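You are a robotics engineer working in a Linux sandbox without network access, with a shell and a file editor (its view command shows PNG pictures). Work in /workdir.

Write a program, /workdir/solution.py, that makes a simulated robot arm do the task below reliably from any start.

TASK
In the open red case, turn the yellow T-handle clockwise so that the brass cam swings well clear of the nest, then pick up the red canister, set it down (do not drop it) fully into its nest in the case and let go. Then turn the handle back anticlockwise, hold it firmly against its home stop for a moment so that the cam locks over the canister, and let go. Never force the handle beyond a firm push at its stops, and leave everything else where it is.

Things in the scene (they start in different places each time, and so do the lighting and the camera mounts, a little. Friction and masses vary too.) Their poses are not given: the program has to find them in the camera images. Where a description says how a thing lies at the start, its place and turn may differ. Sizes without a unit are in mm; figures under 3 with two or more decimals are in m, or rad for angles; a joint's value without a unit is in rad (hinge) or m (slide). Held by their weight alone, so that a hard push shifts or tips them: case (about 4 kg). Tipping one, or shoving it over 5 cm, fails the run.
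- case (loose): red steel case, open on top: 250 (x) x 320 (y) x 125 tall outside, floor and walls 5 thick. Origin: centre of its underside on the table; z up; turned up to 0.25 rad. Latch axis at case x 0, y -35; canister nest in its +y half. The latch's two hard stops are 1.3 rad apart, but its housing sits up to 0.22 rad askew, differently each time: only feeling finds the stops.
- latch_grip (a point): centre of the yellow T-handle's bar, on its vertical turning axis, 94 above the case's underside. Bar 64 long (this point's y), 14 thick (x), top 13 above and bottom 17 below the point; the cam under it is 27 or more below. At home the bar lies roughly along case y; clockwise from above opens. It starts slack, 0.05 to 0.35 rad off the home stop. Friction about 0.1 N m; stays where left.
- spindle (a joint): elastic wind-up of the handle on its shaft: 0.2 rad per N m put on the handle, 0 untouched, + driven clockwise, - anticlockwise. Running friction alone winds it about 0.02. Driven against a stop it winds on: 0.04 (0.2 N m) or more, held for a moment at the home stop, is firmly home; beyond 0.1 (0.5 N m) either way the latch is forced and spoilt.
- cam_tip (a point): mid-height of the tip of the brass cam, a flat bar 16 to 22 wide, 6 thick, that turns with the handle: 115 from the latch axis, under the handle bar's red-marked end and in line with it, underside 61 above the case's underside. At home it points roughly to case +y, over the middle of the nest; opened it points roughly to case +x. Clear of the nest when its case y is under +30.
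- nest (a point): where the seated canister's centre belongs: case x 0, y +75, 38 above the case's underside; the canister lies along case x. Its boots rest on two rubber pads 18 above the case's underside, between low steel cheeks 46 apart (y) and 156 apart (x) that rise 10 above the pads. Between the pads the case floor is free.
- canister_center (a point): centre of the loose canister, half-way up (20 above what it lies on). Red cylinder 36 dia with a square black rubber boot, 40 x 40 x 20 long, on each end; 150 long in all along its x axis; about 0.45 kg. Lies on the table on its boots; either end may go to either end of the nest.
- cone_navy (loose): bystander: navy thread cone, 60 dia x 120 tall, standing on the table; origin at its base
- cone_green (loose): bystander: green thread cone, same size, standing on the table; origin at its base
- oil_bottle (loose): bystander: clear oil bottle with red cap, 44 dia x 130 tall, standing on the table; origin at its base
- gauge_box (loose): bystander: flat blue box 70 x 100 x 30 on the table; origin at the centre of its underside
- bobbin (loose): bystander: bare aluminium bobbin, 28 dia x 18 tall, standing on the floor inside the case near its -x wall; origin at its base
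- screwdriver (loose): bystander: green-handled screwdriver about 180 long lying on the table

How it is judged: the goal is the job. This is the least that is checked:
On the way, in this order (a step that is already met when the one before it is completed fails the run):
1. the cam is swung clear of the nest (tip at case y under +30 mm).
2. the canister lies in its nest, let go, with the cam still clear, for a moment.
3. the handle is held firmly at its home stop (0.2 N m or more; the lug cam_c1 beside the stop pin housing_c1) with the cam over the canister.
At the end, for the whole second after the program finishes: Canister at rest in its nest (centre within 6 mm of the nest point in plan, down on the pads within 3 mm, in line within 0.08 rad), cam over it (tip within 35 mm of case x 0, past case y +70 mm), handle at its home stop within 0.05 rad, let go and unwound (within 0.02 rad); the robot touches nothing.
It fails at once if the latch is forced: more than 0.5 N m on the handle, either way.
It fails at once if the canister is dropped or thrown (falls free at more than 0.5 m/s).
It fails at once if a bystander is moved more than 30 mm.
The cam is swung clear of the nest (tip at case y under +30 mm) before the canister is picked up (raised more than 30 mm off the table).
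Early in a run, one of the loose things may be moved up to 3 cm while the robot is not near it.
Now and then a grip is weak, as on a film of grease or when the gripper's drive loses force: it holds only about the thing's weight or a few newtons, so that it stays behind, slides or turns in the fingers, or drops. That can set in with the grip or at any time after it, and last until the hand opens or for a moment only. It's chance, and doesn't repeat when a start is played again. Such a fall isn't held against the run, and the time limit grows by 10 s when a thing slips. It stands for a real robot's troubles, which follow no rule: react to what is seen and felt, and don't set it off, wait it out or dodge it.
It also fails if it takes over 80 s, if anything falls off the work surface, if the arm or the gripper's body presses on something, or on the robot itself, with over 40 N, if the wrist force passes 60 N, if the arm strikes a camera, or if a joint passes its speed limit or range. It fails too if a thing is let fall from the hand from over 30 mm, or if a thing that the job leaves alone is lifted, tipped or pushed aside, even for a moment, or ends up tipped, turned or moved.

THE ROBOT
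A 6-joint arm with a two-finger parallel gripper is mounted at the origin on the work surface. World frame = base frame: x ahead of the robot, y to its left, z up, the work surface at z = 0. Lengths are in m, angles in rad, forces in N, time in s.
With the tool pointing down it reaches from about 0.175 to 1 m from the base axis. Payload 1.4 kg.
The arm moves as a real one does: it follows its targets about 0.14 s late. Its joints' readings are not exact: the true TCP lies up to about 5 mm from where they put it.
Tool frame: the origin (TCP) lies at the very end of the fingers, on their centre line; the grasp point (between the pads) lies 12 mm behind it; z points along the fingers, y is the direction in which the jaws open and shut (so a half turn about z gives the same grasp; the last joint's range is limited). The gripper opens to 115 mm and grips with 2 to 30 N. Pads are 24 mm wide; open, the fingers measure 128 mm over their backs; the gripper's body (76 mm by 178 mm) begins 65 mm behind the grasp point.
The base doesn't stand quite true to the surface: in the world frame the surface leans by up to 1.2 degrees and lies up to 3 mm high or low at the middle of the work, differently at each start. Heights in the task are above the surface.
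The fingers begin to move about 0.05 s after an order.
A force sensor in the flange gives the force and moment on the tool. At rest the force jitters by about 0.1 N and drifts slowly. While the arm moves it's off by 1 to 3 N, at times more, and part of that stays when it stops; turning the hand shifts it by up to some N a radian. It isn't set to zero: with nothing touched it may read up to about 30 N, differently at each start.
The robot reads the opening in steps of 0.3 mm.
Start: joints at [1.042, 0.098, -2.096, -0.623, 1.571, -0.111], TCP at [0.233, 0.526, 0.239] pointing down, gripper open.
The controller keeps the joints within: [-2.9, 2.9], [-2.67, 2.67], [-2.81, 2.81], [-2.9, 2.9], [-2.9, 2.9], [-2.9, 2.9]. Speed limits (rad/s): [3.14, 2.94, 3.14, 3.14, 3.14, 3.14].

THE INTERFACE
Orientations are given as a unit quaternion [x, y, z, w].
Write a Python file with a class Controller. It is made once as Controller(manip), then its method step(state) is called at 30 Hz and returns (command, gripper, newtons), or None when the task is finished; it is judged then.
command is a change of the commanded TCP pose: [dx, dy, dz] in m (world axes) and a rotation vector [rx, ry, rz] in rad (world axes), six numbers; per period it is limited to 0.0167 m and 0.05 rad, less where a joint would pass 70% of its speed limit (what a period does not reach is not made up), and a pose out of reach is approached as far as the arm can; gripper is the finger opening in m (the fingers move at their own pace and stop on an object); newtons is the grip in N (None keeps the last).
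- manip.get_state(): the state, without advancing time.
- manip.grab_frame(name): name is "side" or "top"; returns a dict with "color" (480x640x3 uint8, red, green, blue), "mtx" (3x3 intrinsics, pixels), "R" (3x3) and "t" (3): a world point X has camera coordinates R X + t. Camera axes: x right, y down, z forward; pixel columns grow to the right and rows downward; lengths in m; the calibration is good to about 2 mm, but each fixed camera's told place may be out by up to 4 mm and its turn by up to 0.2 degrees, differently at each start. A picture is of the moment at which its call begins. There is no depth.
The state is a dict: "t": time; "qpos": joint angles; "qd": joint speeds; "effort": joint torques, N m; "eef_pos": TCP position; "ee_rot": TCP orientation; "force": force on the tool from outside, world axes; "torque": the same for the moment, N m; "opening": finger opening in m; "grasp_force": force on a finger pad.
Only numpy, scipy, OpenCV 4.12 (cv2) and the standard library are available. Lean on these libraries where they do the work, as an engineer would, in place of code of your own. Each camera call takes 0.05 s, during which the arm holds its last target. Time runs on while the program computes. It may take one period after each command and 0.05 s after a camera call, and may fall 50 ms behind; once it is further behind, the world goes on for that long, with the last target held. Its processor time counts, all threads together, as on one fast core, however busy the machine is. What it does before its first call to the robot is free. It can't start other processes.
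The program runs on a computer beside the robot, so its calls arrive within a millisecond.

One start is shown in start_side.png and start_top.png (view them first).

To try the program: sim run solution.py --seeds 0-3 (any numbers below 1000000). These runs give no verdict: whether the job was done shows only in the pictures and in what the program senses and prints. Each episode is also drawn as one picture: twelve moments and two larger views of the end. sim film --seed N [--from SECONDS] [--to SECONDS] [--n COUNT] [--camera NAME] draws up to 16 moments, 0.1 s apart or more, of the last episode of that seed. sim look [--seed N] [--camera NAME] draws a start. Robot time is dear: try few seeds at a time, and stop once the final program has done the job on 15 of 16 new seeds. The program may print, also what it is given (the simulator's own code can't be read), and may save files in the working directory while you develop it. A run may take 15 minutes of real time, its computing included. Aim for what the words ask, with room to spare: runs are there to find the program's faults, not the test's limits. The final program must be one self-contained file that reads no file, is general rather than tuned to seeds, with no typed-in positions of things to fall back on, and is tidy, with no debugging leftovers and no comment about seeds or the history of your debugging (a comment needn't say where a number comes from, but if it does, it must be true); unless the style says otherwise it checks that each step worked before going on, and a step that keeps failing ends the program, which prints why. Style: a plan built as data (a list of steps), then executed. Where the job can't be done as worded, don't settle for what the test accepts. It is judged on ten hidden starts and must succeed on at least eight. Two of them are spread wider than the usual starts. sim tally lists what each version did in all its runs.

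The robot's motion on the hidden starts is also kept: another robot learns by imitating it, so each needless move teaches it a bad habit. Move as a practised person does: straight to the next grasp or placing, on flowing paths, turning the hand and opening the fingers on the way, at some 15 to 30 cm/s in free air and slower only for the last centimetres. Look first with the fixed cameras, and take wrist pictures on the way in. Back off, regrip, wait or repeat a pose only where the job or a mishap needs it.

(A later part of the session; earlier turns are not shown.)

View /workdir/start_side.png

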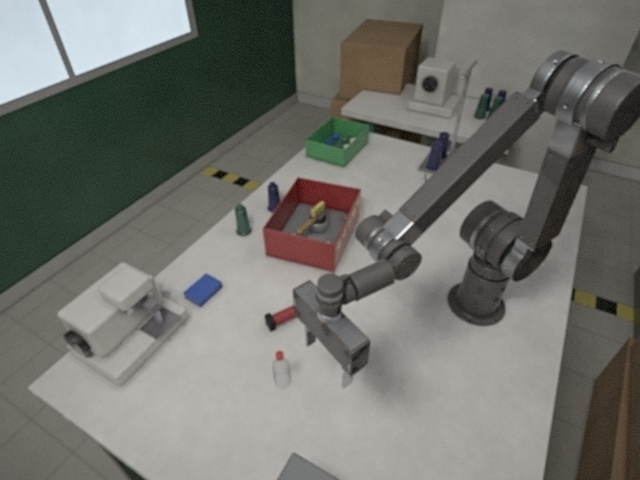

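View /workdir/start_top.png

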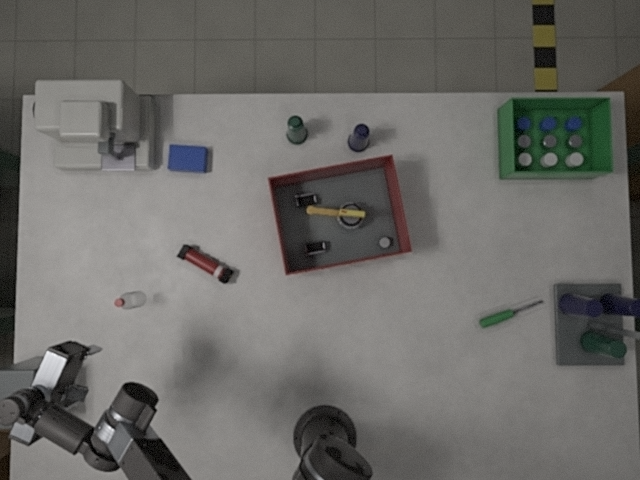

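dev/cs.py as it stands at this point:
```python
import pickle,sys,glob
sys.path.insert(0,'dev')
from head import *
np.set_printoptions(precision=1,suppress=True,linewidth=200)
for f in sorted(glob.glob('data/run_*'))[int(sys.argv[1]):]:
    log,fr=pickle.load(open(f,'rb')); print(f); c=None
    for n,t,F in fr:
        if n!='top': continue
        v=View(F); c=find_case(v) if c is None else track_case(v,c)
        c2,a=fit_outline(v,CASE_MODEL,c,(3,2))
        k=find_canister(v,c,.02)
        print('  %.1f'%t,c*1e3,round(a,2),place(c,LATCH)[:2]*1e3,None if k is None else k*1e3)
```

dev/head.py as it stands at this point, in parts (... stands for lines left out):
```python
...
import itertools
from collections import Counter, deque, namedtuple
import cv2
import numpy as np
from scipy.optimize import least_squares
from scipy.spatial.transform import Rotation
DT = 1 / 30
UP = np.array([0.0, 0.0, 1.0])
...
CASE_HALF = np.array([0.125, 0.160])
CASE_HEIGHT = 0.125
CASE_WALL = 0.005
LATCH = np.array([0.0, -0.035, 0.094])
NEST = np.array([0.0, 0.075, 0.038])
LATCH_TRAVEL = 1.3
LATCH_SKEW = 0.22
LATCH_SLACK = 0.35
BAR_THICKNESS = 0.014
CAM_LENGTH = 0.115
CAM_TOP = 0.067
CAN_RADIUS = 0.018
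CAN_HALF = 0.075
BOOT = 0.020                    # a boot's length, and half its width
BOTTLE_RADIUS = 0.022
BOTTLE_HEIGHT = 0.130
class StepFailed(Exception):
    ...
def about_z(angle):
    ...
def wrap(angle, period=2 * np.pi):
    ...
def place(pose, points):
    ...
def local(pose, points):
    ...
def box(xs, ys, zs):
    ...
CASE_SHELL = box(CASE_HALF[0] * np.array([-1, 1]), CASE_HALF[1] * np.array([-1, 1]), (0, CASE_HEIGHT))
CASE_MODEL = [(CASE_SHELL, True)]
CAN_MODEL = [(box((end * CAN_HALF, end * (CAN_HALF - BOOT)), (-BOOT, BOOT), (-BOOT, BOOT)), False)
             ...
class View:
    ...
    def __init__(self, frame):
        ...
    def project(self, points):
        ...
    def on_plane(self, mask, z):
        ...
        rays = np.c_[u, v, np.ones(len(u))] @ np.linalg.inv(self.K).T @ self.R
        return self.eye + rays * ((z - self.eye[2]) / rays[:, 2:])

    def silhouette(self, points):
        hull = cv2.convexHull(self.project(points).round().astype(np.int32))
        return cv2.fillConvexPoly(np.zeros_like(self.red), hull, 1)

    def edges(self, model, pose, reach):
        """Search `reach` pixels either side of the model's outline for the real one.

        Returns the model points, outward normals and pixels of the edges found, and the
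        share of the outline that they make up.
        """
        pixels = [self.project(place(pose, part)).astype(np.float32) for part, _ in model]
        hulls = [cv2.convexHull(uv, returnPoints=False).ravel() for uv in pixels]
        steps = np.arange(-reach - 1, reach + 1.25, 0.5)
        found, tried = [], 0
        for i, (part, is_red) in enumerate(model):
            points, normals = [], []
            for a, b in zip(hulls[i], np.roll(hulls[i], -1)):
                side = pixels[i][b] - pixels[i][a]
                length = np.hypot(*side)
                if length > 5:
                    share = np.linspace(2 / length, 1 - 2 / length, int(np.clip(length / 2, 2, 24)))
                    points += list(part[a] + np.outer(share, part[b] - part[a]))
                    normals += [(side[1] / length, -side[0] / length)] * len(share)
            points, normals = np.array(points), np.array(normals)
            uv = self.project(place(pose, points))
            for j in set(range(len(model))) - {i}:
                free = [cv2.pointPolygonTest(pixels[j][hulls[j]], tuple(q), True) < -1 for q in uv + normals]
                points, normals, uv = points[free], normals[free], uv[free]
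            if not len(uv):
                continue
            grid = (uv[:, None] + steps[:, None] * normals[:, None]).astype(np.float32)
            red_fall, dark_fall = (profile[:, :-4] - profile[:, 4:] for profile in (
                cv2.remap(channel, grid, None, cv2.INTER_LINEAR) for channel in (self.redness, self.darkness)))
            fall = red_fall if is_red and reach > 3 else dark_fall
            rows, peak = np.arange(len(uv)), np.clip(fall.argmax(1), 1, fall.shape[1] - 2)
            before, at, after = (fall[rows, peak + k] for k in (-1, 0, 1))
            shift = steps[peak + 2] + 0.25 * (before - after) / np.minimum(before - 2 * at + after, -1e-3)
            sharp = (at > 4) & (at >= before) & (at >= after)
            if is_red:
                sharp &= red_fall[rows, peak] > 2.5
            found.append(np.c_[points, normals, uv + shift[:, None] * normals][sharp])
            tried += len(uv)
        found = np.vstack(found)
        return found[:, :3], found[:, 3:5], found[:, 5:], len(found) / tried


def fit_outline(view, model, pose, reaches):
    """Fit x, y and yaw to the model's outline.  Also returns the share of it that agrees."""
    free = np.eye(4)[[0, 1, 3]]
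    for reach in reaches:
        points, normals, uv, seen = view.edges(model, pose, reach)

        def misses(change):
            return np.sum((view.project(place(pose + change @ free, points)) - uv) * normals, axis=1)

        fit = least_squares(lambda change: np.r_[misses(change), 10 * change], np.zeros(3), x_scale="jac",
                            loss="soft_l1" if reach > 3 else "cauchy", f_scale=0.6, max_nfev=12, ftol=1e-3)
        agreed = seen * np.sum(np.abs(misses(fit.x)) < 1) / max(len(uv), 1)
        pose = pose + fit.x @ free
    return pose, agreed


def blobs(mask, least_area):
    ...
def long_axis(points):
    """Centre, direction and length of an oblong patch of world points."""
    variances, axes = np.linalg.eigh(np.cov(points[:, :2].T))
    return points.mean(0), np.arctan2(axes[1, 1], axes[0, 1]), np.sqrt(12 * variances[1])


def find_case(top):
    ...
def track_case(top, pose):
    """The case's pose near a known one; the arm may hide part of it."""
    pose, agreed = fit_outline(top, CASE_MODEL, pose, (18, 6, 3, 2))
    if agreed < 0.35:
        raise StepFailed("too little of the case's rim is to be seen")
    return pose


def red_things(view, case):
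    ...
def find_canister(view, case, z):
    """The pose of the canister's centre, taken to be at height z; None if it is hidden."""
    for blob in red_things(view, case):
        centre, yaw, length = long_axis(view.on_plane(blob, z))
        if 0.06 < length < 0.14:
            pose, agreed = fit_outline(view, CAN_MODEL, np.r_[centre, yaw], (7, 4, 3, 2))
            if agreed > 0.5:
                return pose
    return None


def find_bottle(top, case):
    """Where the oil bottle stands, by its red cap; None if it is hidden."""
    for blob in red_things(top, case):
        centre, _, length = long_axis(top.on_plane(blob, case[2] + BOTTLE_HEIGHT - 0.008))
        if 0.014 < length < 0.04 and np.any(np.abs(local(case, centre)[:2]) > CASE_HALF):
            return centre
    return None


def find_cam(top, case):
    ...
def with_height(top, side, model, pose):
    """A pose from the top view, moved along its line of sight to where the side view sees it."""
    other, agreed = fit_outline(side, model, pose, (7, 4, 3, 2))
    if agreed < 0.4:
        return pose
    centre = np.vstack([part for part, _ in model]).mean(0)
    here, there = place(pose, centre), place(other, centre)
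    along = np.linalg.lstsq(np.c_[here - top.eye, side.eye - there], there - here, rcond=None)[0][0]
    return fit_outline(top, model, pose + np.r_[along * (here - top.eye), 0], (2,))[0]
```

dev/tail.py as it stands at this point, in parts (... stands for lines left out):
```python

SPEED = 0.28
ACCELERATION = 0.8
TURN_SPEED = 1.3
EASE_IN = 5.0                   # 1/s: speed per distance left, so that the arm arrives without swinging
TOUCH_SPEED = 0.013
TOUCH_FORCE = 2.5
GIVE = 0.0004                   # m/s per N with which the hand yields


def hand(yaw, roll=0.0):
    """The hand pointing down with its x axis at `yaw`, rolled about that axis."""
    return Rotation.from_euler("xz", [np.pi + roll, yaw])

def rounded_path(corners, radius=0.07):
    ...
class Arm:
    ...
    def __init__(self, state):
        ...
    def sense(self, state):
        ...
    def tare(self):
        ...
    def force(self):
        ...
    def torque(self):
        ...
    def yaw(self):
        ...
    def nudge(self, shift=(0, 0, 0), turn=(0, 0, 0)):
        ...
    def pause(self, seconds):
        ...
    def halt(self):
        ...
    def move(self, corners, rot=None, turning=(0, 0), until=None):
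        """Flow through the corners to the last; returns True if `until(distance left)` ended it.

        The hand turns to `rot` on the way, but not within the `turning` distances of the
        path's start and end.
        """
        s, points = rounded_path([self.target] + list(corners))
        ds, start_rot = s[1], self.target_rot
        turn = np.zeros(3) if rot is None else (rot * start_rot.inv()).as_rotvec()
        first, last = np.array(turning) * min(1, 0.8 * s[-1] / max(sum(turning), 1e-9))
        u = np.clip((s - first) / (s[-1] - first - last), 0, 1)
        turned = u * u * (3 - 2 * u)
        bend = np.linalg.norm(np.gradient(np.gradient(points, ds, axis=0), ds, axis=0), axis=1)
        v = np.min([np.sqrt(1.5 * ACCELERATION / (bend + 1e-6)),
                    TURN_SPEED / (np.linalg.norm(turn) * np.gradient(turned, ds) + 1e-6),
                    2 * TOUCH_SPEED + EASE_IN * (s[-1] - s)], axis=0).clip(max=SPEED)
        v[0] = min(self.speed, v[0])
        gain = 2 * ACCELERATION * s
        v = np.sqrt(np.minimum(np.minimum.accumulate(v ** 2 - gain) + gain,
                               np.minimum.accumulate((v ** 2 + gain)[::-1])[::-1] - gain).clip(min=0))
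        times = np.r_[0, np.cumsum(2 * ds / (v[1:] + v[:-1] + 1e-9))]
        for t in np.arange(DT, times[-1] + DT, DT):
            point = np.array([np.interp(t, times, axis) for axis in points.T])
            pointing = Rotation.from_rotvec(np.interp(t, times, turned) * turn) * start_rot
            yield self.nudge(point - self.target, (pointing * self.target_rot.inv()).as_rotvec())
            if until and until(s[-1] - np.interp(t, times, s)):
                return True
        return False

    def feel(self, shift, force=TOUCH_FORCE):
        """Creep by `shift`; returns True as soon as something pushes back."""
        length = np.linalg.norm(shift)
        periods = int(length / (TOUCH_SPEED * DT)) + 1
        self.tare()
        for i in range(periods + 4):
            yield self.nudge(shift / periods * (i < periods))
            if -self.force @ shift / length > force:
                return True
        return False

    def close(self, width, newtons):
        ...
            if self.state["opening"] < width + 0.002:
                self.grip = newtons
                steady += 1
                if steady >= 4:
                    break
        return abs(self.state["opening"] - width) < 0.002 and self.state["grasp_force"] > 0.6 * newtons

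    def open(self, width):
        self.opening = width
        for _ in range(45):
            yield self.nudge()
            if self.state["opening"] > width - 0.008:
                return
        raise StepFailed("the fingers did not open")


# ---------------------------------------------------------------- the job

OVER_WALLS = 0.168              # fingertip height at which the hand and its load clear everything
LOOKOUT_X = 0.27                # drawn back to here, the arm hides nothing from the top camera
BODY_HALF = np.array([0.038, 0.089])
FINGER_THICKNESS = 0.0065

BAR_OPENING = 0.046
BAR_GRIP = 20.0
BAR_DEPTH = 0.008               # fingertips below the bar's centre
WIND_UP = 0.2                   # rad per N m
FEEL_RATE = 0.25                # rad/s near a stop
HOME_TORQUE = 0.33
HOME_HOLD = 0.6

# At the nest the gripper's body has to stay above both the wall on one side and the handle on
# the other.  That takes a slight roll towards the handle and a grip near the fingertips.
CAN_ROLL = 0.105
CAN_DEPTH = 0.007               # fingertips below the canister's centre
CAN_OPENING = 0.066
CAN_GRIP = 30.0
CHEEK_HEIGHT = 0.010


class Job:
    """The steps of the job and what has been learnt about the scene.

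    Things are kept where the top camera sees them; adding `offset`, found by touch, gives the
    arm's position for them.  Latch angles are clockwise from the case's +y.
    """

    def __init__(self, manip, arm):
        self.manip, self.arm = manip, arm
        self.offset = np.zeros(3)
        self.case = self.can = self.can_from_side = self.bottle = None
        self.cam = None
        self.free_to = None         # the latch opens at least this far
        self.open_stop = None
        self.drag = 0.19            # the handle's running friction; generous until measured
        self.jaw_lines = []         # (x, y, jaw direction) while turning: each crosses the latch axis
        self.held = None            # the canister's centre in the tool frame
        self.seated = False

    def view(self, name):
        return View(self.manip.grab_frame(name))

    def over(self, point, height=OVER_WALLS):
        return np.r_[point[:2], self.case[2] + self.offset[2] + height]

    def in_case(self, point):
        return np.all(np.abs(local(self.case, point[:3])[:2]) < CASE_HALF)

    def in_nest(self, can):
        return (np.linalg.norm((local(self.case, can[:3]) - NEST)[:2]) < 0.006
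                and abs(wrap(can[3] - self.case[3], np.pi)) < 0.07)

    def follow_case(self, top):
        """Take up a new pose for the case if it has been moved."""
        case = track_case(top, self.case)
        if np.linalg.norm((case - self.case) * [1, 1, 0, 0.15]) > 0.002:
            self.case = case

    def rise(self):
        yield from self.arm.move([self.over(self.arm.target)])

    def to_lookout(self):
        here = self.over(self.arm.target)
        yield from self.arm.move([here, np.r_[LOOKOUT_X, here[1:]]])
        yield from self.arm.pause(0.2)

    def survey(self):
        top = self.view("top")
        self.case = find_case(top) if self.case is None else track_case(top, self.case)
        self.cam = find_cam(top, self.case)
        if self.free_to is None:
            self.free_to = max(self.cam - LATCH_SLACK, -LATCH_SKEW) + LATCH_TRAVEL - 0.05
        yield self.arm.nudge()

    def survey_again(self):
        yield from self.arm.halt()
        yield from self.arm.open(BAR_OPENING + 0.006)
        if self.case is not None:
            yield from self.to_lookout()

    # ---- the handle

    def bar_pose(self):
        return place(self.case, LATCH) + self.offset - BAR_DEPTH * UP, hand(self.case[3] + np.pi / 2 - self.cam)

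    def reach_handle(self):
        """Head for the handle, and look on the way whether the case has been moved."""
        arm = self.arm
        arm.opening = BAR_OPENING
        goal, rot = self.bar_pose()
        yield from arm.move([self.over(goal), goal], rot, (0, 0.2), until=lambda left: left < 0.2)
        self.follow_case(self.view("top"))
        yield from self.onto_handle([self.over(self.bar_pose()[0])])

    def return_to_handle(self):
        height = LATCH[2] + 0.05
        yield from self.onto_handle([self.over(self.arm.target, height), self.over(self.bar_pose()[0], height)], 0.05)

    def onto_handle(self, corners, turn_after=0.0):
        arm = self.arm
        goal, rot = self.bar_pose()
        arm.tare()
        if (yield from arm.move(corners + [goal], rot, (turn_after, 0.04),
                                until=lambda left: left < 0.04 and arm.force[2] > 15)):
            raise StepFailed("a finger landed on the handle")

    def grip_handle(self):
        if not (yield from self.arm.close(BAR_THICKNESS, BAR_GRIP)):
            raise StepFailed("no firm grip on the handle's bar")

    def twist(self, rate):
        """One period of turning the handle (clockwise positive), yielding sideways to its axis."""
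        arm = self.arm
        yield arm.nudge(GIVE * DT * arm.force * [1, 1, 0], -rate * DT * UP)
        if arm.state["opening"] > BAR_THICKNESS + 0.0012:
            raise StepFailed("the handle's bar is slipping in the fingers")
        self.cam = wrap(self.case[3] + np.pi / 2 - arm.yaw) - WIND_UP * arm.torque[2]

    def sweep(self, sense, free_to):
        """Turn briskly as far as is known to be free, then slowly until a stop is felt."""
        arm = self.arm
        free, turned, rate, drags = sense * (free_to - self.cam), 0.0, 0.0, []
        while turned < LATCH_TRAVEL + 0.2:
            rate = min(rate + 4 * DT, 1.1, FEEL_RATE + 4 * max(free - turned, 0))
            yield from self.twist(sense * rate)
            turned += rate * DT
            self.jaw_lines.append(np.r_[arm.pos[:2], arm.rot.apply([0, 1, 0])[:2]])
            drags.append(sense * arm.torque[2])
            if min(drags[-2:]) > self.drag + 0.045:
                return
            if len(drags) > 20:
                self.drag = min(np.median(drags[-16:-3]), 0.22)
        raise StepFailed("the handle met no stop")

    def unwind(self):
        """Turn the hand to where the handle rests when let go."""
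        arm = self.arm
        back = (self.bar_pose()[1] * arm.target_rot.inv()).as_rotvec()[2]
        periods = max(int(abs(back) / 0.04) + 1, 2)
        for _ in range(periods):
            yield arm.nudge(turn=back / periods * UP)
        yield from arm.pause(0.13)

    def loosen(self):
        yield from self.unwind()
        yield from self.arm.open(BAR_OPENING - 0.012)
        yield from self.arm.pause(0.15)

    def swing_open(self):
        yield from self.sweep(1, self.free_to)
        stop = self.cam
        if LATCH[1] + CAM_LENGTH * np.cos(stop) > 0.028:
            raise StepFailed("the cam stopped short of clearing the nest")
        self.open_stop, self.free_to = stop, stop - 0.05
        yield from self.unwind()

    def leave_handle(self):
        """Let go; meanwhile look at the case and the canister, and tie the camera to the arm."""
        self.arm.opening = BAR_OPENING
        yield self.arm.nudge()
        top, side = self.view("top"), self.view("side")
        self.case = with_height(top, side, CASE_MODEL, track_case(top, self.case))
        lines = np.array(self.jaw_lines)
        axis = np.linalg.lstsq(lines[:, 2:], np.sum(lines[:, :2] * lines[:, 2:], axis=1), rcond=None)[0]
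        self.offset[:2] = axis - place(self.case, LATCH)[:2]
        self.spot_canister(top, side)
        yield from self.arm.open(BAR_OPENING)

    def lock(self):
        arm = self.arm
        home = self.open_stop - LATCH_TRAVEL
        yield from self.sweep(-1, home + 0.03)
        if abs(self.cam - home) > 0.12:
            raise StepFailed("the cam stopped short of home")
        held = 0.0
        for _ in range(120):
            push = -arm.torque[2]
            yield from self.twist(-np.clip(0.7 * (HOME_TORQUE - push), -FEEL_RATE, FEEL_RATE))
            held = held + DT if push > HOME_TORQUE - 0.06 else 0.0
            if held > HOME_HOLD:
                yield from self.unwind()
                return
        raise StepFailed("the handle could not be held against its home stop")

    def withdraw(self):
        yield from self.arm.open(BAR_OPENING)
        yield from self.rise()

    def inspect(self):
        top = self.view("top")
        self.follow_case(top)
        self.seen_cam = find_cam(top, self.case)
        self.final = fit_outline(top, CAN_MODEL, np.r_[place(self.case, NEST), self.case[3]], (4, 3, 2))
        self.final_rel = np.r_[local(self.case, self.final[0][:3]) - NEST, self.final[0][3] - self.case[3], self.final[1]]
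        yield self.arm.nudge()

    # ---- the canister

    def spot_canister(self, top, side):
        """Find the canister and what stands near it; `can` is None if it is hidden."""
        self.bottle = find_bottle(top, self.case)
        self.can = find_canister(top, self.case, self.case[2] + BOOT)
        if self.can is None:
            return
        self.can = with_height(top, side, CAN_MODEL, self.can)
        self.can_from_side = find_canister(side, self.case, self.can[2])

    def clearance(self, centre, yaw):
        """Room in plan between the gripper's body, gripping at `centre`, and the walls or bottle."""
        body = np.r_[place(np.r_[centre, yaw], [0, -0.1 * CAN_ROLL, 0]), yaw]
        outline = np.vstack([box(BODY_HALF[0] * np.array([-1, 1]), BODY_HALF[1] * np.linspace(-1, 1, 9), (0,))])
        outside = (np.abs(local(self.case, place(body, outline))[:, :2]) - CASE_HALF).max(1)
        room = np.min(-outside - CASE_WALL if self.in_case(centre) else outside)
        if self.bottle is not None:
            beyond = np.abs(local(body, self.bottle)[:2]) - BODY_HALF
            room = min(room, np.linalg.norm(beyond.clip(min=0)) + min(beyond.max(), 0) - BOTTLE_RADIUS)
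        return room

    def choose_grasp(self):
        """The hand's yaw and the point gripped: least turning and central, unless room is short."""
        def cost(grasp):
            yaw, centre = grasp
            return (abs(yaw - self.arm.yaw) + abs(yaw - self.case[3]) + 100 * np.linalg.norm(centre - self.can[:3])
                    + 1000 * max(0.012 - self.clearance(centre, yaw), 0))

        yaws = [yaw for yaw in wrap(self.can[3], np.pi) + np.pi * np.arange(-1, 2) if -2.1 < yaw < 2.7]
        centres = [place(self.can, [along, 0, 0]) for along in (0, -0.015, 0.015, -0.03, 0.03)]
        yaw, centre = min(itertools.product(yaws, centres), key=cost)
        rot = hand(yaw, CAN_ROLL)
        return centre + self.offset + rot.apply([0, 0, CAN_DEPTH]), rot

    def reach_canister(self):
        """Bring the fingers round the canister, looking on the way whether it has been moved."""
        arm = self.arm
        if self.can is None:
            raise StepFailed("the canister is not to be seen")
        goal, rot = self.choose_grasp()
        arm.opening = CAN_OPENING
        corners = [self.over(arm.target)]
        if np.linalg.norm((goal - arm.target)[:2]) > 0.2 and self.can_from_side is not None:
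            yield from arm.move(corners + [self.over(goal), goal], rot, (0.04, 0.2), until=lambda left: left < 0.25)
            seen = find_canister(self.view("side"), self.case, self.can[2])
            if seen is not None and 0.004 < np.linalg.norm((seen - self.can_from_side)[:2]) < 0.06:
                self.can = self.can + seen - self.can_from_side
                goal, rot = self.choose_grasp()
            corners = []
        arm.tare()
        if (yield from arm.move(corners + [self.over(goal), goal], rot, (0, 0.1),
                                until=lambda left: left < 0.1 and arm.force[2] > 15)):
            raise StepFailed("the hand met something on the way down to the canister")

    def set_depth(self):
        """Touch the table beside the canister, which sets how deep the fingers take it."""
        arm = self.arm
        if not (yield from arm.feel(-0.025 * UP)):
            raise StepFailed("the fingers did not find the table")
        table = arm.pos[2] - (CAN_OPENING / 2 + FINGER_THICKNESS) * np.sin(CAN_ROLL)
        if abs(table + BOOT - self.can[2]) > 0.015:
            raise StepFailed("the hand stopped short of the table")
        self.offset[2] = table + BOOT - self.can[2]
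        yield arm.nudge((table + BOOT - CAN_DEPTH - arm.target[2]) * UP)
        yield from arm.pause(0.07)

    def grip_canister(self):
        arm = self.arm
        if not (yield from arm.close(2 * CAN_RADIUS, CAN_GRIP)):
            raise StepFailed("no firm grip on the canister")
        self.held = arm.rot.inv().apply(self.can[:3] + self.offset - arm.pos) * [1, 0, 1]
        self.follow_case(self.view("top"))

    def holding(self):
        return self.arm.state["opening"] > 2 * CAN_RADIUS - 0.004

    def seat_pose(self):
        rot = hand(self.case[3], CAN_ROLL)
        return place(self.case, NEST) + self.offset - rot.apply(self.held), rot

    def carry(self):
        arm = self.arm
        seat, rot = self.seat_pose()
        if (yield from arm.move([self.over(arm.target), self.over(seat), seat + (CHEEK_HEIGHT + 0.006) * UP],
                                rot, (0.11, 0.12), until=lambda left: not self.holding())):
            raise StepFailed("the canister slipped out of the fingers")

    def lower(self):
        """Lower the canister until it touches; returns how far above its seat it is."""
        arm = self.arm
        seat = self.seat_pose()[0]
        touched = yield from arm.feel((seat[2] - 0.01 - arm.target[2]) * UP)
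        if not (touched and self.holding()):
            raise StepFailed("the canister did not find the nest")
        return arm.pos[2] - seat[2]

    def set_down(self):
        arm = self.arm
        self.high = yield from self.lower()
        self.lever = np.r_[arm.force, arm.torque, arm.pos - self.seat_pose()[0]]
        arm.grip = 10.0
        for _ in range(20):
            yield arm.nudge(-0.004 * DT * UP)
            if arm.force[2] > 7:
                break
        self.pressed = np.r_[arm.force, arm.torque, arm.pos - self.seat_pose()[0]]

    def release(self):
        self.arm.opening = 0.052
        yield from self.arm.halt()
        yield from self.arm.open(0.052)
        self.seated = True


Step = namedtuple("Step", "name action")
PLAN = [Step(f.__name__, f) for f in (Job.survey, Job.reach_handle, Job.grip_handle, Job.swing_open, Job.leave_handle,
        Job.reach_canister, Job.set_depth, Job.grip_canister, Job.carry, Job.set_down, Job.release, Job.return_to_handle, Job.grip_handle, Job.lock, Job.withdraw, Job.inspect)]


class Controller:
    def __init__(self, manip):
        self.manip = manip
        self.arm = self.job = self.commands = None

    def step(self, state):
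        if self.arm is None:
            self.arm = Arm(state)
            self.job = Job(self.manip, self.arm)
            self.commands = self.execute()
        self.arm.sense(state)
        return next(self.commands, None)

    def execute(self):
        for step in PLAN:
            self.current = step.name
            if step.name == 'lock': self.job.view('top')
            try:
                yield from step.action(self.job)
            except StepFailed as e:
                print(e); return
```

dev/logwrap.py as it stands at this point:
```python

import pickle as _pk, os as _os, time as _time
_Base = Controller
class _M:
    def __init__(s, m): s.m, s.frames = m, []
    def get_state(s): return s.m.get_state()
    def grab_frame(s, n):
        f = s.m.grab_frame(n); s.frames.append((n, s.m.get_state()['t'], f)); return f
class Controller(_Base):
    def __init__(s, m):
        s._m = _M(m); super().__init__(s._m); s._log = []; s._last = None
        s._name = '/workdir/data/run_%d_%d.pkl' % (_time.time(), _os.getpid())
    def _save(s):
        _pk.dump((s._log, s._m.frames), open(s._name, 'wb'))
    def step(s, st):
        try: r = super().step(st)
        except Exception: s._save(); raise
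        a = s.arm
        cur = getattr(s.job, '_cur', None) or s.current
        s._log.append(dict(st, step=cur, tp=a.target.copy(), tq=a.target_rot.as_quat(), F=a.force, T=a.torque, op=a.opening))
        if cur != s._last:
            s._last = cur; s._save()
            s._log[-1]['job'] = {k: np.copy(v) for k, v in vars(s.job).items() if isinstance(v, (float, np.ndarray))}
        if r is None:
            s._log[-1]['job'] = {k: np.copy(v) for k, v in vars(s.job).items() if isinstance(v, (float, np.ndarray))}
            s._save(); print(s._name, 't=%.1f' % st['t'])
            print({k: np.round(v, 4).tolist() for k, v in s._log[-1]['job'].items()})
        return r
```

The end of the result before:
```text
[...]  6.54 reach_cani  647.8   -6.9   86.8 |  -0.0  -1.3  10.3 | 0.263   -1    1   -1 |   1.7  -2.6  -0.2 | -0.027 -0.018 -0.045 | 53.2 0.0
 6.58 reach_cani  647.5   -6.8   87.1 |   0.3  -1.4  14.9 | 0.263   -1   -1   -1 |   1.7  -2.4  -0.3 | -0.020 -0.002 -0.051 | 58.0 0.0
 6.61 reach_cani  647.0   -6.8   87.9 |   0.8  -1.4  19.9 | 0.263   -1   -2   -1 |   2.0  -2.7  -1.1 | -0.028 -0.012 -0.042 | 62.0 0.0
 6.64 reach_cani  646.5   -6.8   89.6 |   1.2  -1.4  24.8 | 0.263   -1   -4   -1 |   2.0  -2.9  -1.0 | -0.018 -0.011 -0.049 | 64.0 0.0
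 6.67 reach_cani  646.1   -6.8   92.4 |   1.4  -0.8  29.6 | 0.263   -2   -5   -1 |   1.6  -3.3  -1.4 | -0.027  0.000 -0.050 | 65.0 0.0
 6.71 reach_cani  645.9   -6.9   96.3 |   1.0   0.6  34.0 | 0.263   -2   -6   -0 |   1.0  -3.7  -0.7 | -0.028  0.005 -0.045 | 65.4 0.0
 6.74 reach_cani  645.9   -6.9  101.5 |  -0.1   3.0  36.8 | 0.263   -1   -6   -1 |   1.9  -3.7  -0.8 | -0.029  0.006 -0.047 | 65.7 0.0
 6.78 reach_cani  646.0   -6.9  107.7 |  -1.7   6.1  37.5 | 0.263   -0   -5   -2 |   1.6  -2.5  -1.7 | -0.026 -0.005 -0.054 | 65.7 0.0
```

```bash
cd /workdir; python3 - <<'E'
s=open('dev/head.py').read()
s=s.replace('''def fit_outline(view, model, pose, reaches):
    """Fit x, y and yaw to the model's outline.  Also returns the share of it that agrees."""''','''def fit_outline(view, model, pose, reaches, trusted=None):
    """Fit x, y and yaw to the model's outline, or to the points of it that `trusted` picks.

    Also returns the share of that outline which agrees with the fit.
    """''').replace("view.edges(model, pose, reach)","view.edges(model, pose, reach, trusted)").replace("def edges(self, model, pose, reach):","def edges(self, model, pose, reach, trusted):")
s=s.replace('''            uv = self.project(place(pose, points))
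            for j''','''            if trusted:
                keep = trusted(points)
                points, normals = points[keep], normals[keep]
            uv = self.project(place(pose, points))
            for j''')
s=s.replace('''    pose, agreed = fit_outline(top, CASE_MODEL, pose, (18, 6, 3, 2))
''','''    eye = local(pose, top.eye)[:2]

    def seen_from_inside(points):
        """A wall seen edge-on or from outside has no clear outline."""
        on_wall = np.abs(points[:, :2]) > CASE_HALF - 1e-6
        return ~np.any(on_wall & (np.sign(points[:, :2]) * eye > CASE_HALF - 0.025), axis=1)

    pose, agreed = fit_outline(top, CASE_MODEL, pose, (18, 6, 3, 2), seen_from_inside)
''')
s=s.replace('''"""Centre, direction and length of an oblong patch of world points."""''','''"""Centre, direction, width and length of an oblong patch of world points."""''').replace("np.sqrt(12 * variances[1])","*np.sqrt(12 * np.abs(variances))")
s=s.replace("centre, yaw, length = long","centre, yaw, width, length = long").replace("if 0.06 < length < 0.14:","if width > 0.02 and 0.055 < length < 0.14:").replace("agreed > 0.5:","agreed > 0.35:").replace("centre, _, length","centre, _, _, length")
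s=s.replace("    return fit_outline(top, model, pose + np.r_[along * (here - top.eye), 0], (2,))[0]","    return pose + np.r_[along * (here - top.eye), 0]")
open('dev/head.py','w').write(s)

s=open('dev/tail.py').read()
def rep(a,b,c=1):
    global s
    assert s.count(a)>=1,a
    s=s.replace(a,b)
def between(a,b,new):
    global s
    i=s.index(a); j=s.index(b,i) if b else len(s); s=s[:i]+new+s[j:]
rep("GIVE = 0.0004 ","GIVE = 0.0008 ")
between("    def feel(self","    def open(self",'''    def feel(self, shift, speed=TOUCH_SPEED, force=TOUCH_FORCE):
        """Creep by `shift`; returns True as soon as something pushes back."""
        length = np.linalg.norm(shift)
        periods = int(length / (speed * DT)) + 1
        for i in range(periods + 4):
            yield self.nudge(shift / periods * (i < periods))
            if -self.force @ shift > force * length:
                return True
        return False

    def close(self, width, newtons):
        """Close gently on a thing of known width, centre the hand on it, then squeeze.

        Returns whether the thing is between the fingers.
        """
        self.opening, self.grip = 0.0, 3.0
        steady = 0
        for _ in range(75):
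            jaw = self.rot.apply([0, 1, 0]) * [1, 1, 0]
            push, gap = self.force @ jaw, max(self.state["opening"] - width, 0) / 2
            yield self.nudge(jaw * DT * (0.5 * GIVE * push + 3.5 * gap * np.sign(push) * (abs(push) > 2.5)))
            if self.state["opening"] < width + 0.002:
                self.grip = newtons
                steady += 1
                if steady >= 4:
                    break
        return abs(self.state["opening"] - width) < 0.002

''')
rep('''        self.opening = width
        for''','''        self.opening, self.grip = width, 10.0
        for''')
between("OVER_WALLS =",None,'''OVER_WALLS = 0.168              # fingertip height at which the hand and its load clear everything
LOOKOUT_X = 0.27                # drawn back to here, the arm hides nothing from the top camera
BODY_HALF = np.array([0.038, 0.089])
FINGER_THICKNESS = 0.0065
SENSOR_HEIGHT = 0.2             # of the force sensor above the underside of the held canister

BAR_OPENING = 0.046
BAR_GRIP = 20.0
BAR_DEPTH = 0.008               # fingertips below the bar's centre
WIND_UP = 0.2                   # rad per N m
SWING_RATE = 1.0                # rad/s where the latch is known to be free
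FEEL_RATE = 0.25                # rad/s near a stop
BLOCKED_TORQUE = 0.26
HOME_TORQUE = 0.33
HOME_HOLD = 0.6

# At the nest the gripper's body has to stay above both the wall on one side and the handle on
# the other.  That takes a slight roll towards the handle and a grip near the fingertips.
CAN_ROLL = 0.105
CAN_DEPTH = 0.008               # fingertips below the canister's centre
CAN_OPENING = 0.066
CAN_RELEASE = 0.052
CAN_GRIP = 30.0
LOWER_SPEED = 0.018
CHEEK_HEIGHT = 0.010
ON_CHEEK = 0.007                # a touch this far above the seat is taken for a cheek
# Places to try from a cheek: (away from the end that touched, across the nest).
HOPS = [(0.0045, 0), (0.009, 0), (0.004, 0.004), (0.004, -0.004), (0, -0.004), (0, 0.004), (-0.0045, 0)]


class Job:
    """The steps of the job and what has been learnt about the scene.

    Things are kept where the top camera sees them; adding `offset`, found by touch, gives the
    arm's position for them.  Latch angles are clockwise from the case's +y.
    """

    def __init__(self, manip, arm):
        self.manip, self.arm = manip, arm
        self.offset = np.zeros(3)
        self.case = self.can = self.can_from_side = self.bottle = None
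        self.cam = None
        self.free_to = None         # the latch opens at least this far
        self.open_stop = None
        self.bar_grips = []         # (top view, hand position, jaw direction) with the bar in hand
        self.held = None            # the canister's centre in the tool frame

    def view(self, name):
        return View(self.manip.grab_frame(name))

    def over(self, point, height=OVER_WALLS):
        return np.r_[point[:2], self.case[2] + self.offset[2] + height]

    def in_case(self, point):
        return np.all(np.abs(local(self.case, point[:3])[:2]) < CASE_HALF)

    def follow_case(self, top):
        """Take up a new pose for the case if it has been moved."""
        case = track_case(top, self.case)
        if np.linalg.norm((case - self.case) * [1, 1, 0, 0.15]) > 0.0015:
            self.case = case

    def rise(self):
        yield from self.arm.move([self.over(self.arm.target)])

    def to_lookout(self):
        here = self.over(self.arm.target)
        yield from self.arm.move([here, np.r_[LOOKOUT_X, here[1:]]])
        yield from self.arm.pause(0.2)

    def survey(self):
        top = self.view("top")
        self.case = find_case(top) if self.case is None else track_case(top, self.case)
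        self.cam = find_cam(top, self.case)
        if self.free_to is None:
            self.free_to = max(self.cam - LATCH_SLACK, -LATCH_SKEW) + LATCH_TRAVEL - 0.05
        yield self.arm.nudge()

    def wait(self):
        yield from self.arm.pause(0.3)

    def stand_back(self):
        """Take the empty hand out of the view and look at the case afresh."""
        yield from self.arm.halt()
        yield from self.arm.open(BAR_OPENING)
        yield from self.to_lookout()
        yield from self.survey()

    # ---- the handle

    def bar_pose(self):
        return place(self.case, LATCH) + self.offset - BAR_DEPTH * UP, hand(self.case[3] + np.pi / 2 - self.cam)

    def reach_handle(self):
        """Head for the handle, and look on the way whether the case has been moved."""
        arm = self.arm
        arm.opening = BAR_OPENING
        goal, rot = self.bar_pose()
        yield from arm.move([self.over(goal), goal], rot, (0, 0.2), until=lambda left: left < 0.2)
        self.follow_case(self.view("top"))
        yield from self.onto_handle([self.over(self.bar_pose()[0])], 0.0)

    def return_to_handle(self):
        above = self.over(self.bar_pose()[0], LATCH[2] + 0.05)
        yield from self.onto_handle([np.r_[self.arm.target[:2], max(self.arm.target[2], above[2])], above], 0.05)

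    def onto_handle(self, corners, turn_after):
        arm = self.arm
        goal, rot = self.bar_pose()
        if (yield from arm.move(corners + [goal], rot, (turn_after, 0.04), until=arm.bumped)):
            raise StepFailed("the hand met something on the way down to the handle")

    def grip_handle(self):
        self.arm.tare()
        if not (yield from self.arm.close(BAR_THICKNESS, BAR_GRIP)):
            raise StepFailed("the handle's bar is not between the fingers")

    def note_bar_grip(self):
        top = self.view("top")
        self.bar_grips.append((top, self.arm.pos[:2], self.arm.rot.apply([0, 1, 0])[:2]))
        return top

    def twist(self, rate):
        """One period of turning the handle (clockwise positive), yielding to its axis."""
        arm = self.arm
        yield arm.nudge(GIVE * DT * arm.force * [1, 1, 0.5], -rate * DT * UP)
        if arm.state["opening"] > BAR_THICKNESS + 0.0012:
            raise StepFailed("the handle's bar is slipping in the fingers")
        self.cam = wrap(self.case[3] + np.pi / 2 - arm.yaw) - WIND_UP * arm.torque[2]

    def sweep(self, sense, free_to):
        """Turn briskly as far as is known to be free, then slowly until a stop is felt."""
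        free, turned, rate, drags = sense * (free_to - self.cam), 0.0, 0.0, []
        while turned < LATCH_TRAVEL + 0.2:
            rate = min(rate + 4 * DT, SWING_RATE, FEEL_RATE + 4 * max(free - turned, 0))
            yield from self.twist(sense * rate)
            turned += rate * DT
            drags.append(sense * self.arm.torque[2])
            limit = BLOCKED_TORQUE
            if turned > free and len(drags) > 24:
                limit = min(limit, np.median(drags[-14:-3]) + 0.045)
            if min(drags[-2:]) > limit:
                return
        raise StepFailed("the handle met no stop")

    def unwind(self):
        """Turn the hand to where the handle rests when let go."""
        arm = self.arm
        back = (self.bar_pose()[1] * arm.target_rot.inv()).as_rotvec()[2]
        periods = max(int(abs(back) / 0.04) + 1, 2)
        for _ in range(periods):
            yield arm.nudge(turn=back / periods * UP)
        yield from arm.pause(0.13)

    def loosen(self):
        """Let go of the bar, ready to take it again."""
        yield from self.unwind()
        yield from self.arm.open(BAR_OPENING - 0.012)
        yield from self.arm.pause(0.2)

    def swing_open(self):
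        self.note_bar_grip()
        yield from self.sweep(1, self.free_to)
        if LATCH[1] + CAM_LENGTH * np.cos(self.cam) > 0.028:
            raise StepFailed("the cam stopped short of clearing the nest")
        self.open_stop, self.free_to = self.cam, self.cam - 0.05
        yield from self.unwind()

    def leave_handle(self):
        """Let go, look for the canister, and tie the camera's positions to the arm's.

        Each grip on the bar put the latch axis midway between the jaws; grips at both ends of
        the swing fix the offset in plan.
        """
        arm = self.arm
        arm.opening = BAR_OPENING
        top = self.note_bar_grip()
        yield arm.nudge()
        side = self.view("side")
        yield arm.nudge()
        self.case = track_case(top, with_height(top, side, CASE_MODEL, track_case(top, self.case)))
        jaws = np.array([jaw for _, _, jaw in self.bar_grips])
        misses = [jaw @ (pos - place(track_case(view, self.case), LATCH)[:2] - self.offset[:2])
                  for view, pos, jaw in self.bar_grips]
        self.offset[:2] += np.linalg.lstsq(jaws, misses, rcond=0.15)[0]
        self.spot_canister(top, side)
        yield from arm.open(BAR_OPENING)

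    def lock(self):
        arm = self.arm
        home = self.open_stop - LATCH_TRAVEL
        yield from self.sweep(-1, home + 0.04)
        if abs(self.cam - home) > 0.1:
            raise StepFailed("the cam stopped short of home")
        held = 0.0
        for _ in range(120):
            push = -arm.torque[2]
            yield from self.twist(-np.clip(0.7 * (HOME_TORQUE - push), -FEEL_RATE, FEEL_RATE))
            held = held + DT if push > HOME_TORQUE - 0.06 else 0.0
            if held > HOME_HOLD:
                yield from self.unwind()
                return
        raise StepFailed("the handle could not be held against its home stop")

    def withdraw(self):
        yield from self.arm.open(BAR_OPENING)
        yield from self.rise()

    def check_cam(self):
        top = self.view("top")
        self.follow_case(top)
        self.cam = find_cam(top, self.case)
        if abs(self.cam - (self.open_stop - LATCH_TRAVEL)) > 0.15:
            raise StepFailed("the cam is not at home")
        yield self.arm.nudge()

    # ---- the canister

    def spot_canister(self, top, side):
        """Find the canister and the bottle; `can` is None if the canister is hidden."""
        bottle = find_bottle(top, self.case)
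        self.bottle = self.bottle if bottle is None else bottle
        self.can, self.can_from_side = find_canister(top, self.case, self.case[2] + BOOT), None
        if self.can is None:
            return
        if self.in_case(self.can):
            self.can = find_canister(top, self.case, self.case[2] + NEST[2])
        else:
            self.can = with_height(top, side, CAN_MODEL, self.can)
            self.can_from_side = find_canister(side, self.case, self.can[2])

    def seek_canister(self):
        """Take the empty hand out of the view and find where the canister has come to rest."""
        yield from self.arm.halt()
        yield from self.arm.open(CAN_RELEASE)
        yield from self.to_lookout()
        for _ in range(10):
            before, top = self.can, self.view("top")
            self.follow_case(top)
            self.spot_canister(top, self.view("side"))
            if before is not None and self.can is not None and np.linalg.norm((self.can - before)[:2]) < 0.002:
                return
            yield from self.arm.pause(0.1)
        raise StepFailed("the canister is not to be seen at rest")

    def clearance(self, centre, yaw):
        """Room in plan between the gripper's body, gripping at `centre`, and the walls or bottle."""
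        body = np.r_[place(np.r_[centre, yaw], [0, -0.1 * CAN_ROLL, 0]), yaw]
        outline = box(BODY_HALF[0] * np.array([-1, 1]), BODY_HALF[1] * np.linspace(-1, 1, 9), (0,))
        outside = (np.abs(local(self.case, place(body, outline))[:, :2]) - CASE_HALF).max(1)
        room = np.min(-outside - CASE_WALL if self.in_case(centre) else outside)
        if self.bottle is not None:
            beyond = np.abs(local(body, self.bottle)[:2]) - BODY_HALF
            room = min(room, np.linalg.norm(beyond.clip(min=0)) + min(beyond.max(), 0) - BOTTLE_RADIUS)
        return room

    def choose_grasp(self):
        """The hand's pose on the canister: central and with least turning, unless room is short."""
        def cost(grasp):
            yaw, centre = grasp
            return (abs(yaw - self.arm.yaw) + abs(yaw - self.case[3]) + 100 * np.linalg.norm(centre - self.can[:3])
                    + 1000 * max(0.005 - self.clearance(centre, yaw), 0))

        yaws = [yaw for yaw in wrap(self.can[3], np.pi) + np.pi * np.arange(-1, 2) if -2.1 < yaw < 2.7]
        centres = [place(self.can, [along, 0, 0]) for along in (0, -0.015, 0.015, -0.03, 0.03)]
        yaw, centre = min(itertools.product(yaws, centres), key=cost)
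        rot = hand(yaw, CAN_ROLL)
        return centre + self.offset + rot.apply([0, 0, CAN_DEPTH]), rot

    def reach_canister(self):
        if self.can is None:
            raise StepFailed("the canister is not to be seen")
        yield from self.reach_into_case() if self.in_case(self.can) else self.reach_onto_table()

    def reach_onto_table(self):
        """Bring the fingers round the canister; a touch on the table sets how deep they take it."""
        arm = self.arm
        arm.opening = CAN_OPENING
        goal, rot = self.choose_grasp()
        corners, turn_after = [self.over(arm.target), self.over(goal)], 0.04
        if np.linalg.norm(goal - arm.target) < 0.015:
            corners = []
        elif np.linalg.norm((goal - arm.target)[:2]) > 0.2 and self.can_from_side is not None:
            yield from arm.move(corners + [goal], rot, (turn_after, 0.2), until=lambda left: left < 0.25)
            seen = find_canister(self.view("side"), self.case, self.can[2])
            if seen is not None and 0.005 < np.linalg.norm((seen - self.can_from_side)[:2]) < 0.06:
                self.can = self.can + seen - self.can_from_side
                goal, rot = self.choose_grasp()
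            corners, turn_after = [self.over(goal)], 0.0
        if (yield from arm.move(corners + [goal], rot, (turn_after, 0.1), until=arm.bumped)):
            raise StepFailed("the hand met something on the way down to the canister")
        arm.tare()
        touched = yield from arm.feel(-0.025 * UP)
        centre = arm.pos[2] - (CAN_OPENING / 2 + FINGER_THICKNESS) * np.sin(CAN_ROLL) + BOOT
        if not touched or abs(centre - self.can[2]) > 0.015:
            raise StepFailed("the fingers did not find the table")
        self.offset[2] = centre - self.can[2]
        yield arm.nudge((centre - CAN_DEPTH - arm.target[2]) * UP)
        yield from arm.pause(0.1)

    def reach_into_case(self):
        """Bring the fingers round a canister that fell in the case; a touch on it gives its height."""
        arm = self.arm
        arm.opening = 0.0
        goal, rot = self.choose_grasp()
        above = goal - rot.apply([0, 0, 0.05])
        if (yield from arm.move([self.over(arm.target), self.over(above), above], rot, (0.04, 0.06), until=arm.bumped)):
            raise StepFailed("the hand met something on the way down to the canister")
        arm.tare()
        if not (yield from arm.feel(rot.apply([0, 0, 0.045]))):
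            raise StepFailed("the fingers did not find the canister")
        self.can[2] = arm.pos[2] - CAN_RADIUS - self.offset[2]
        yield arm.nudge((arm.pos[2] + 0.004 - arm.target[2]) * UP)
        yield from arm.pause(0.15)
        yield from arm.open(CAN_RELEASE)
        yield from arm.feel(self.choose_grasp()[0] - arm.target, 2 * TOUCH_SPEED, 2 * TOUCH_FORCE)
        yield from arm.halt()
        if arm.pos[2] > self.can[2] + self.offset[2] - 0.003:
            raise StepFailed("there is no room for the hand round the canister")

    def grip_canister(self):
        arm = self.arm
        if not (yield from arm.close(2 * CAN_RADIUS, CAN_GRIP)):
            raise StepFailed("the canister is not between the fingers")
        self.held = arm.rot.inv().apply(self.can[:3] + self.offset - arm.pos) * [1, 0, 1]
        if not self.in_case(self.can):
            self.follow_case(self.view("top"))

    def holding(self):
        return self.arm.state["opening"] > 2 * CAN_RADIUS - 0.004

    def held_pose(self):
        return np.r_[self.arm.pos + self.arm.rot.apply(self.held) - self.offset, self.arm.yaw]

    def seat_pose(self):
        rot = hand(self.case[3], CAN_ROLL)
        return place(self.case, NEST) + self.offset - rot.apply(self.held), rot

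    def carry(self):
        """Carry to just above the nest.  A failing grip ends it while there is free table below."""
        arm = self.arm

        def slipping(left):
            if arm.state["grasp_force"] < 0.6 * CAN_GRIP:
                centre = self.held_pose()[:3]
                return not self.holding() or (not self.in_case(centre) and self.clearance(centre, arm.yaw) > 0)
            return not self.holding()

        seat, rot = self.seat_pose()
        end = seat + (CHEEK_HEIGHT + 0.007) * UP
        height = 0.075 if np.linalg.norm((seat - arm.target)[:2]) < 0.02 else OVER_WALLS
        if slipping(0) or (yield from arm.move([self.over(arm.target, height), self.over(seat, height), end],
                                               rot, (0.11, 0.12), until=slipping)):
            raise StepFailed("the grip on the canister is failing" if self.holding() else "the canister slipped out")

    def recover_canister(self):
        """Put the canister down on the table if it is still in hand; otherwise go and find it."""
        arm = self.arm
        yield from arm.halt()
        if self.holding():
            drop = self.held_pose()[2] - self.can[2]
            if drop > 0.02:
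                yield from arm.move([arm.target - (drop - 0.015) * UP],
                                    until=lambda left: not self.holding() or arm.bumped(left))
            if drop > 0.002 and self.holding():
                arm.tare()
                yield from arm.feel(-0.025 * UP, LOWER_SPEED)
            yield from arm.halt()
        if self.holding() and abs(self.held_pose()[2] - self.can[2]) < 0.008:
            self.can[[0, 1, 3]] = self.held_pose()[[0, 1, 3]]
            yield from arm.open(CAN_OPENING)
            yield from arm.pause(0.15)
        else:
            yield from self.seek_canister()

    def lower(self):
        """Lower the canister until it touches; returns how far above its seat it is."""
        arm = self.arm
        seat = self.seat_pose()[0]
        touched = yield from arm.feel((seat[2] - 0.01 - arm.target[2]) * UP, LOWER_SPEED)
        if not (touched and self.holding()):
            raise StepFailed("the canister did not find the nest" if self.holding() else "the canister slipped out")
        return arm.pos[2] - seat[2]

    def hop_into_nest(self):
        """From a cheek, try places close by until the canister goes down or is boxed in sideways."""
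        arm = self.arm
        to_case = about_z(-self.case[3])
        force, torque = to_case.apply([arm.force, arm.torque])
        away = np.sign(torque[1] + SENSOR_HEIGHT * force[0])
        start = arm.target.copy()
        for along, across in HOPS:
            yield arm.nudge((arm.pos[2] + 0.002 - arm.target[2]) * UP)
            yield from arm.pause(0.17)
            shift = (start + to_case.inv().apply([away * along, across, 0]) - arm.target) * [1, 1, 0]
            boxed_in = yield from arm.feel(shift, LOWER_SPEED, 4.0)
            if boxed_in:
                yield arm.nudge((arm.pos - arm.target) * [1, 1, 0] - 0.002 * shift / np.linalg.norm(shift))
                yield from arm.pause(0.2)
            if (yield from self.lower()) < ON_CHEEK or boxed_in:
                return
        raise StepFailed("the canister would not go down between the cheeks")

    def set_down(self):
        """Lower the canister into the nest, then ease the grip so that it settles on both pads."""
        arm = self.arm
        arm.tare()
        if (yield from self.lower()) > ON_CHEEK:
            yield from self.hop_into_nest()
        arm.grip = 10.0
        if not (yield from arm.feel(-0.012 * UP, 0.006, 6.0)):
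            raise StepFailed("the nest does not take the canister's weight")

    def release(self):
        self.arm.opening = CAN_RELEASE
        yield from self.arm.halt()
        yield from self.arm.open(CAN_RELEASE)

    def check_canister(self):
        top = self.view("top")
        self.follow_case(top)
        nest = np.r_[place(self.case, NEST), self.case[3]]
        can, agreed = fit_outline(top, CAN_MODEL, nest, (5, 3, 2))
        red = top.red[top.silhouette(place(nest, CAN_MODEL[2][0])) > 0].mean()
        if red < 0.2 or agreed < 0.2 or np.linalg.norm((can - nest)[:2]) > 0.008 or abs(can[3] - nest[3]) > 0.08:
            raise StepFailed("the canister is not lying in its nest")
        yield self.arm.nudge()


# ---------------------------------------------------------------- the plan

# When a step fails, `recover` runs and the plan goes on from the step named `resume`.
Step = namedtuple("Step", "name action recover resume")
PLAN = [
    Step("survey", Job.survey, Job.wait, "survey"),
    Step("reach handle", Job.reach_handle, Job.stand_back, "reach handle"),
    Step("grip handle", Job.grip_handle, Job.stand_back, "reach handle"),
    Step("swing open", Job.swing_open, Job.loosen, "grip handle"),
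    Step("leave handle", Job.leave_handle, Job.stand_back, "reach handle"),
    Step("reach canister", Job.reach_canister, Job.seek_canister, "reach canister"),
    Step("grip canister", Job.grip_canister, Job.seek_canister, "reach canister"),
    Step("carry", Job.carry, Job.recover_canister, "reach canister"),
    Step("set down", Job.set_down, Job.seek_canister, "reach canister"),
    Step("release", Job.release, Job.wait, "release"),
    Step("return to handle", Job.return_to_handle, Job.stand_back, "return to handle"),
    Step("check nest", Job.check_canister, Job.seek_canister, "reach canister"),
    Step("grip handle again", Job.grip_handle, Job.stand_back, "return to handle"),
    Step("lock", Job.lock, Job.loosen, "grip handle again"),
    Step("withdraw", Job.withdraw, Job.wait, "withdraw"),
    Step("check cam", Job.check_cam, Job.stand_back, "return to handle"),
    Step("check canister", Job.check_canister, Job.stand_back, "reach handle"),
]
ATTEMPTS = 4


class Controller:
    def __init__(self, manip):
        self.manip = manip
        self.arm = self.job = self.commands = self.current = None

    def step(self, state):
        if self.arm is None:
            self.arm = Arm(state)
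            self.job = Job(self.manip, self.arm)
            self.commands = self.execute(PLAN)
        self.arm.sense(state)
        return next(self.commands, None)

    def execute(self, plan):
        names = [step.name for step in plan]
        failures = Counter()
        index, recovering = 0, False
        while index < len(plan):
            step = self.current = plan[index]
            try:
                yield from (step.recover if recovering else step.action)(self.job)
                index, recovering = names.index(step.resume) if recovering else index + 1, False
            except StepFailed as reason:
                failures[step.name] += 1
                print(f"{self.arm.state['t']:.1f} s, {step.name}: {reason}")
                if failures[step.name] >= ATTEMPTS:
                    print(f"Giving up: '{step.name}' failed {ATTEMPTS} times.")
                    yield from self.arm.halt()
                    return
                recovering = True
        print("Done: the canister is in its nest and the latch is locked.")
''')
rep('''    def feel(self''','''    def bumped(self, left):
        """For `until`: has the hand run into something over the last stretch of a descent?"""
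        if left > 0.11:
            self.tare()
        return self.force[2] > 12

    def feel(self''')
rep('''        ds, start_rot = s[1], self.target_rot
''','''        ds, start_rot = s[1], self.target_rot
''')
open('dev/tail.py','w').write(s)
s=open('dev/logwrap.py').read()
s=s.replace("getattr(s.job, '_cur', None) or s.current","s.current.name.replace(' ','_')")
s=s.replace("            print({k:","            0 and print({k:")
s+='''
_lower = Job.lower
def _l(self):
    h = yield from _lower(self); print('  high %.1f' % (h*1e3), 'held', np.round(self.held*1e3,1), 'off', np.round(self.offset*1e3,1)); return h
Job.lower = _l
_chk = Job.check_canister
def _c(self):
    yield from _chk(self)
    top = View(self.manip.frames[-1][2]); nest = np.r_[place(self.case, NEST), self.case[3]]
    can, ag = fit_outline(top, CAN_MODEL, nest, (5, 3, 2))
    print('  nest', np.round((local(self.case, can[:3]) - NEST)[:2]*1e3, 1), 'yaw %.3f agreed %.2f red %.2f' % (can[3]-nest[3], ag, top.red[top.silhouette(place(nest, CAN_MODEL[2][0])) > 0].mean()), 'cam %.3f home %.3f' % (self.cam, self.open_stop-1.3))
PLAN = [st._replace(action=_c) if st.action is _chk else st for st in PLAN]
'''
open('dev/logwrap.py','w').write(s)
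E
python3 dev/cs.py 0 | cut -c1-70
```

```text
data/run_1799213316_5359.pkl
  0.1 [ 548.3  -96.4    0.  -243. ] 1.0 [ 539.9 -130.3] [  549.1   416
  2.3 [ 548.3  -96.1    0.  -243.9] 0.89 [ 539.8 -130.1] [  549.1   41
  6.2 [ 550.5  -95.8    0.  -241.6] 0.96 [ 542.2 -129.7] [  551.9   39
  24.1 [ 550.5  -96.     0.  -241. ] 0.96 [ 542.1 -130. ] None
data/run_1799213611_6199.pkl
  0.1 [ 545.5  -17.6    0.  -205.3] 1.0 [538.4 -51.9] [ 476.   318.1  
  2.2 [ 545.4  -17.4    0.  -206.2] 0.91 [538.3 -51.6] [ 490.9  328.4 
  6.1 [ 545.7  -17.3    0.  -206.1] 0.96 [538.5 -51.5] [ 491.   328.4 
  10.1 [ 545.6  -17.6    0.  -204.6] 0.99 [538.5 -51.9] [ 506.3  329.1
  15.7 [ 545.7  -17.3    0.  -205.2] 0.96 [538.5 -51.6] None
data/run_1799213611_6200.pkl
  0.1 [634.8  31.2   0.  223.9] 0.67 [642.6  -3. ] [  461.8   344.7   
  2.2 [634.7  31.9   0.  222.3] 0.56 [642.4  -2.2] [  462.    344.9   
  6.2 [630.7  33.5   0.  213.6] 0.74 [638.2  -0.7] [  485.    334.6   
  10.9 [630.8  33.7   0.  215.2] 0.74 [638.3  -0.5] None
  16.6 [630.8  33.6   0.  214.5] 0.78 [638.3  -0.6] None
data/run_1799213611_6201.pkl
  0.1 [475.5 -40.5   0.   42.5] 0.9 [477.  -75.4] [ 431.2  390.6   20.
  2.2 [475.6 -40.1   0.   41.4] 0.78 [477.1 -75.1] [ 452.2  382.5   20
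  6.2 [476.5 -40.6   0.   43.3] 0.86 [478.1 -75.5] [ 451.9  382.5   20
  10.6 [476.7 -40.7   0.   43.6] 0.93 [478.2 -75.6] None
data/run_1799213611_6203.pkl
  0.1 [ 642.2  -23.9    0.  -210.4] 0.69 [634.9 -58.1] [ 522.1  341.8 
  2.4 [ 642.1  -23.9    0.  -212.7] 0.72 [634.7 -58.1] [ 522.2  341.9 
  6.3 [ 641.5  -23.7    0.  -211.1] 0.68 [634.2 -57.9] [ 539.9  333.1 
  10.4 [ 642.2  -23.8    0.  -211.4] 0.69 [634.8 -58. ] None
  16.3 [ 641.5  -23.6    0.  -210.2] 0.67 [634.2 -57.8] [ 663.2   51.6
  20.1 [ 641.6  -23.7    0.  -211. ] 0.62 [634.3 -57.9] [ 663.3   51.2
```

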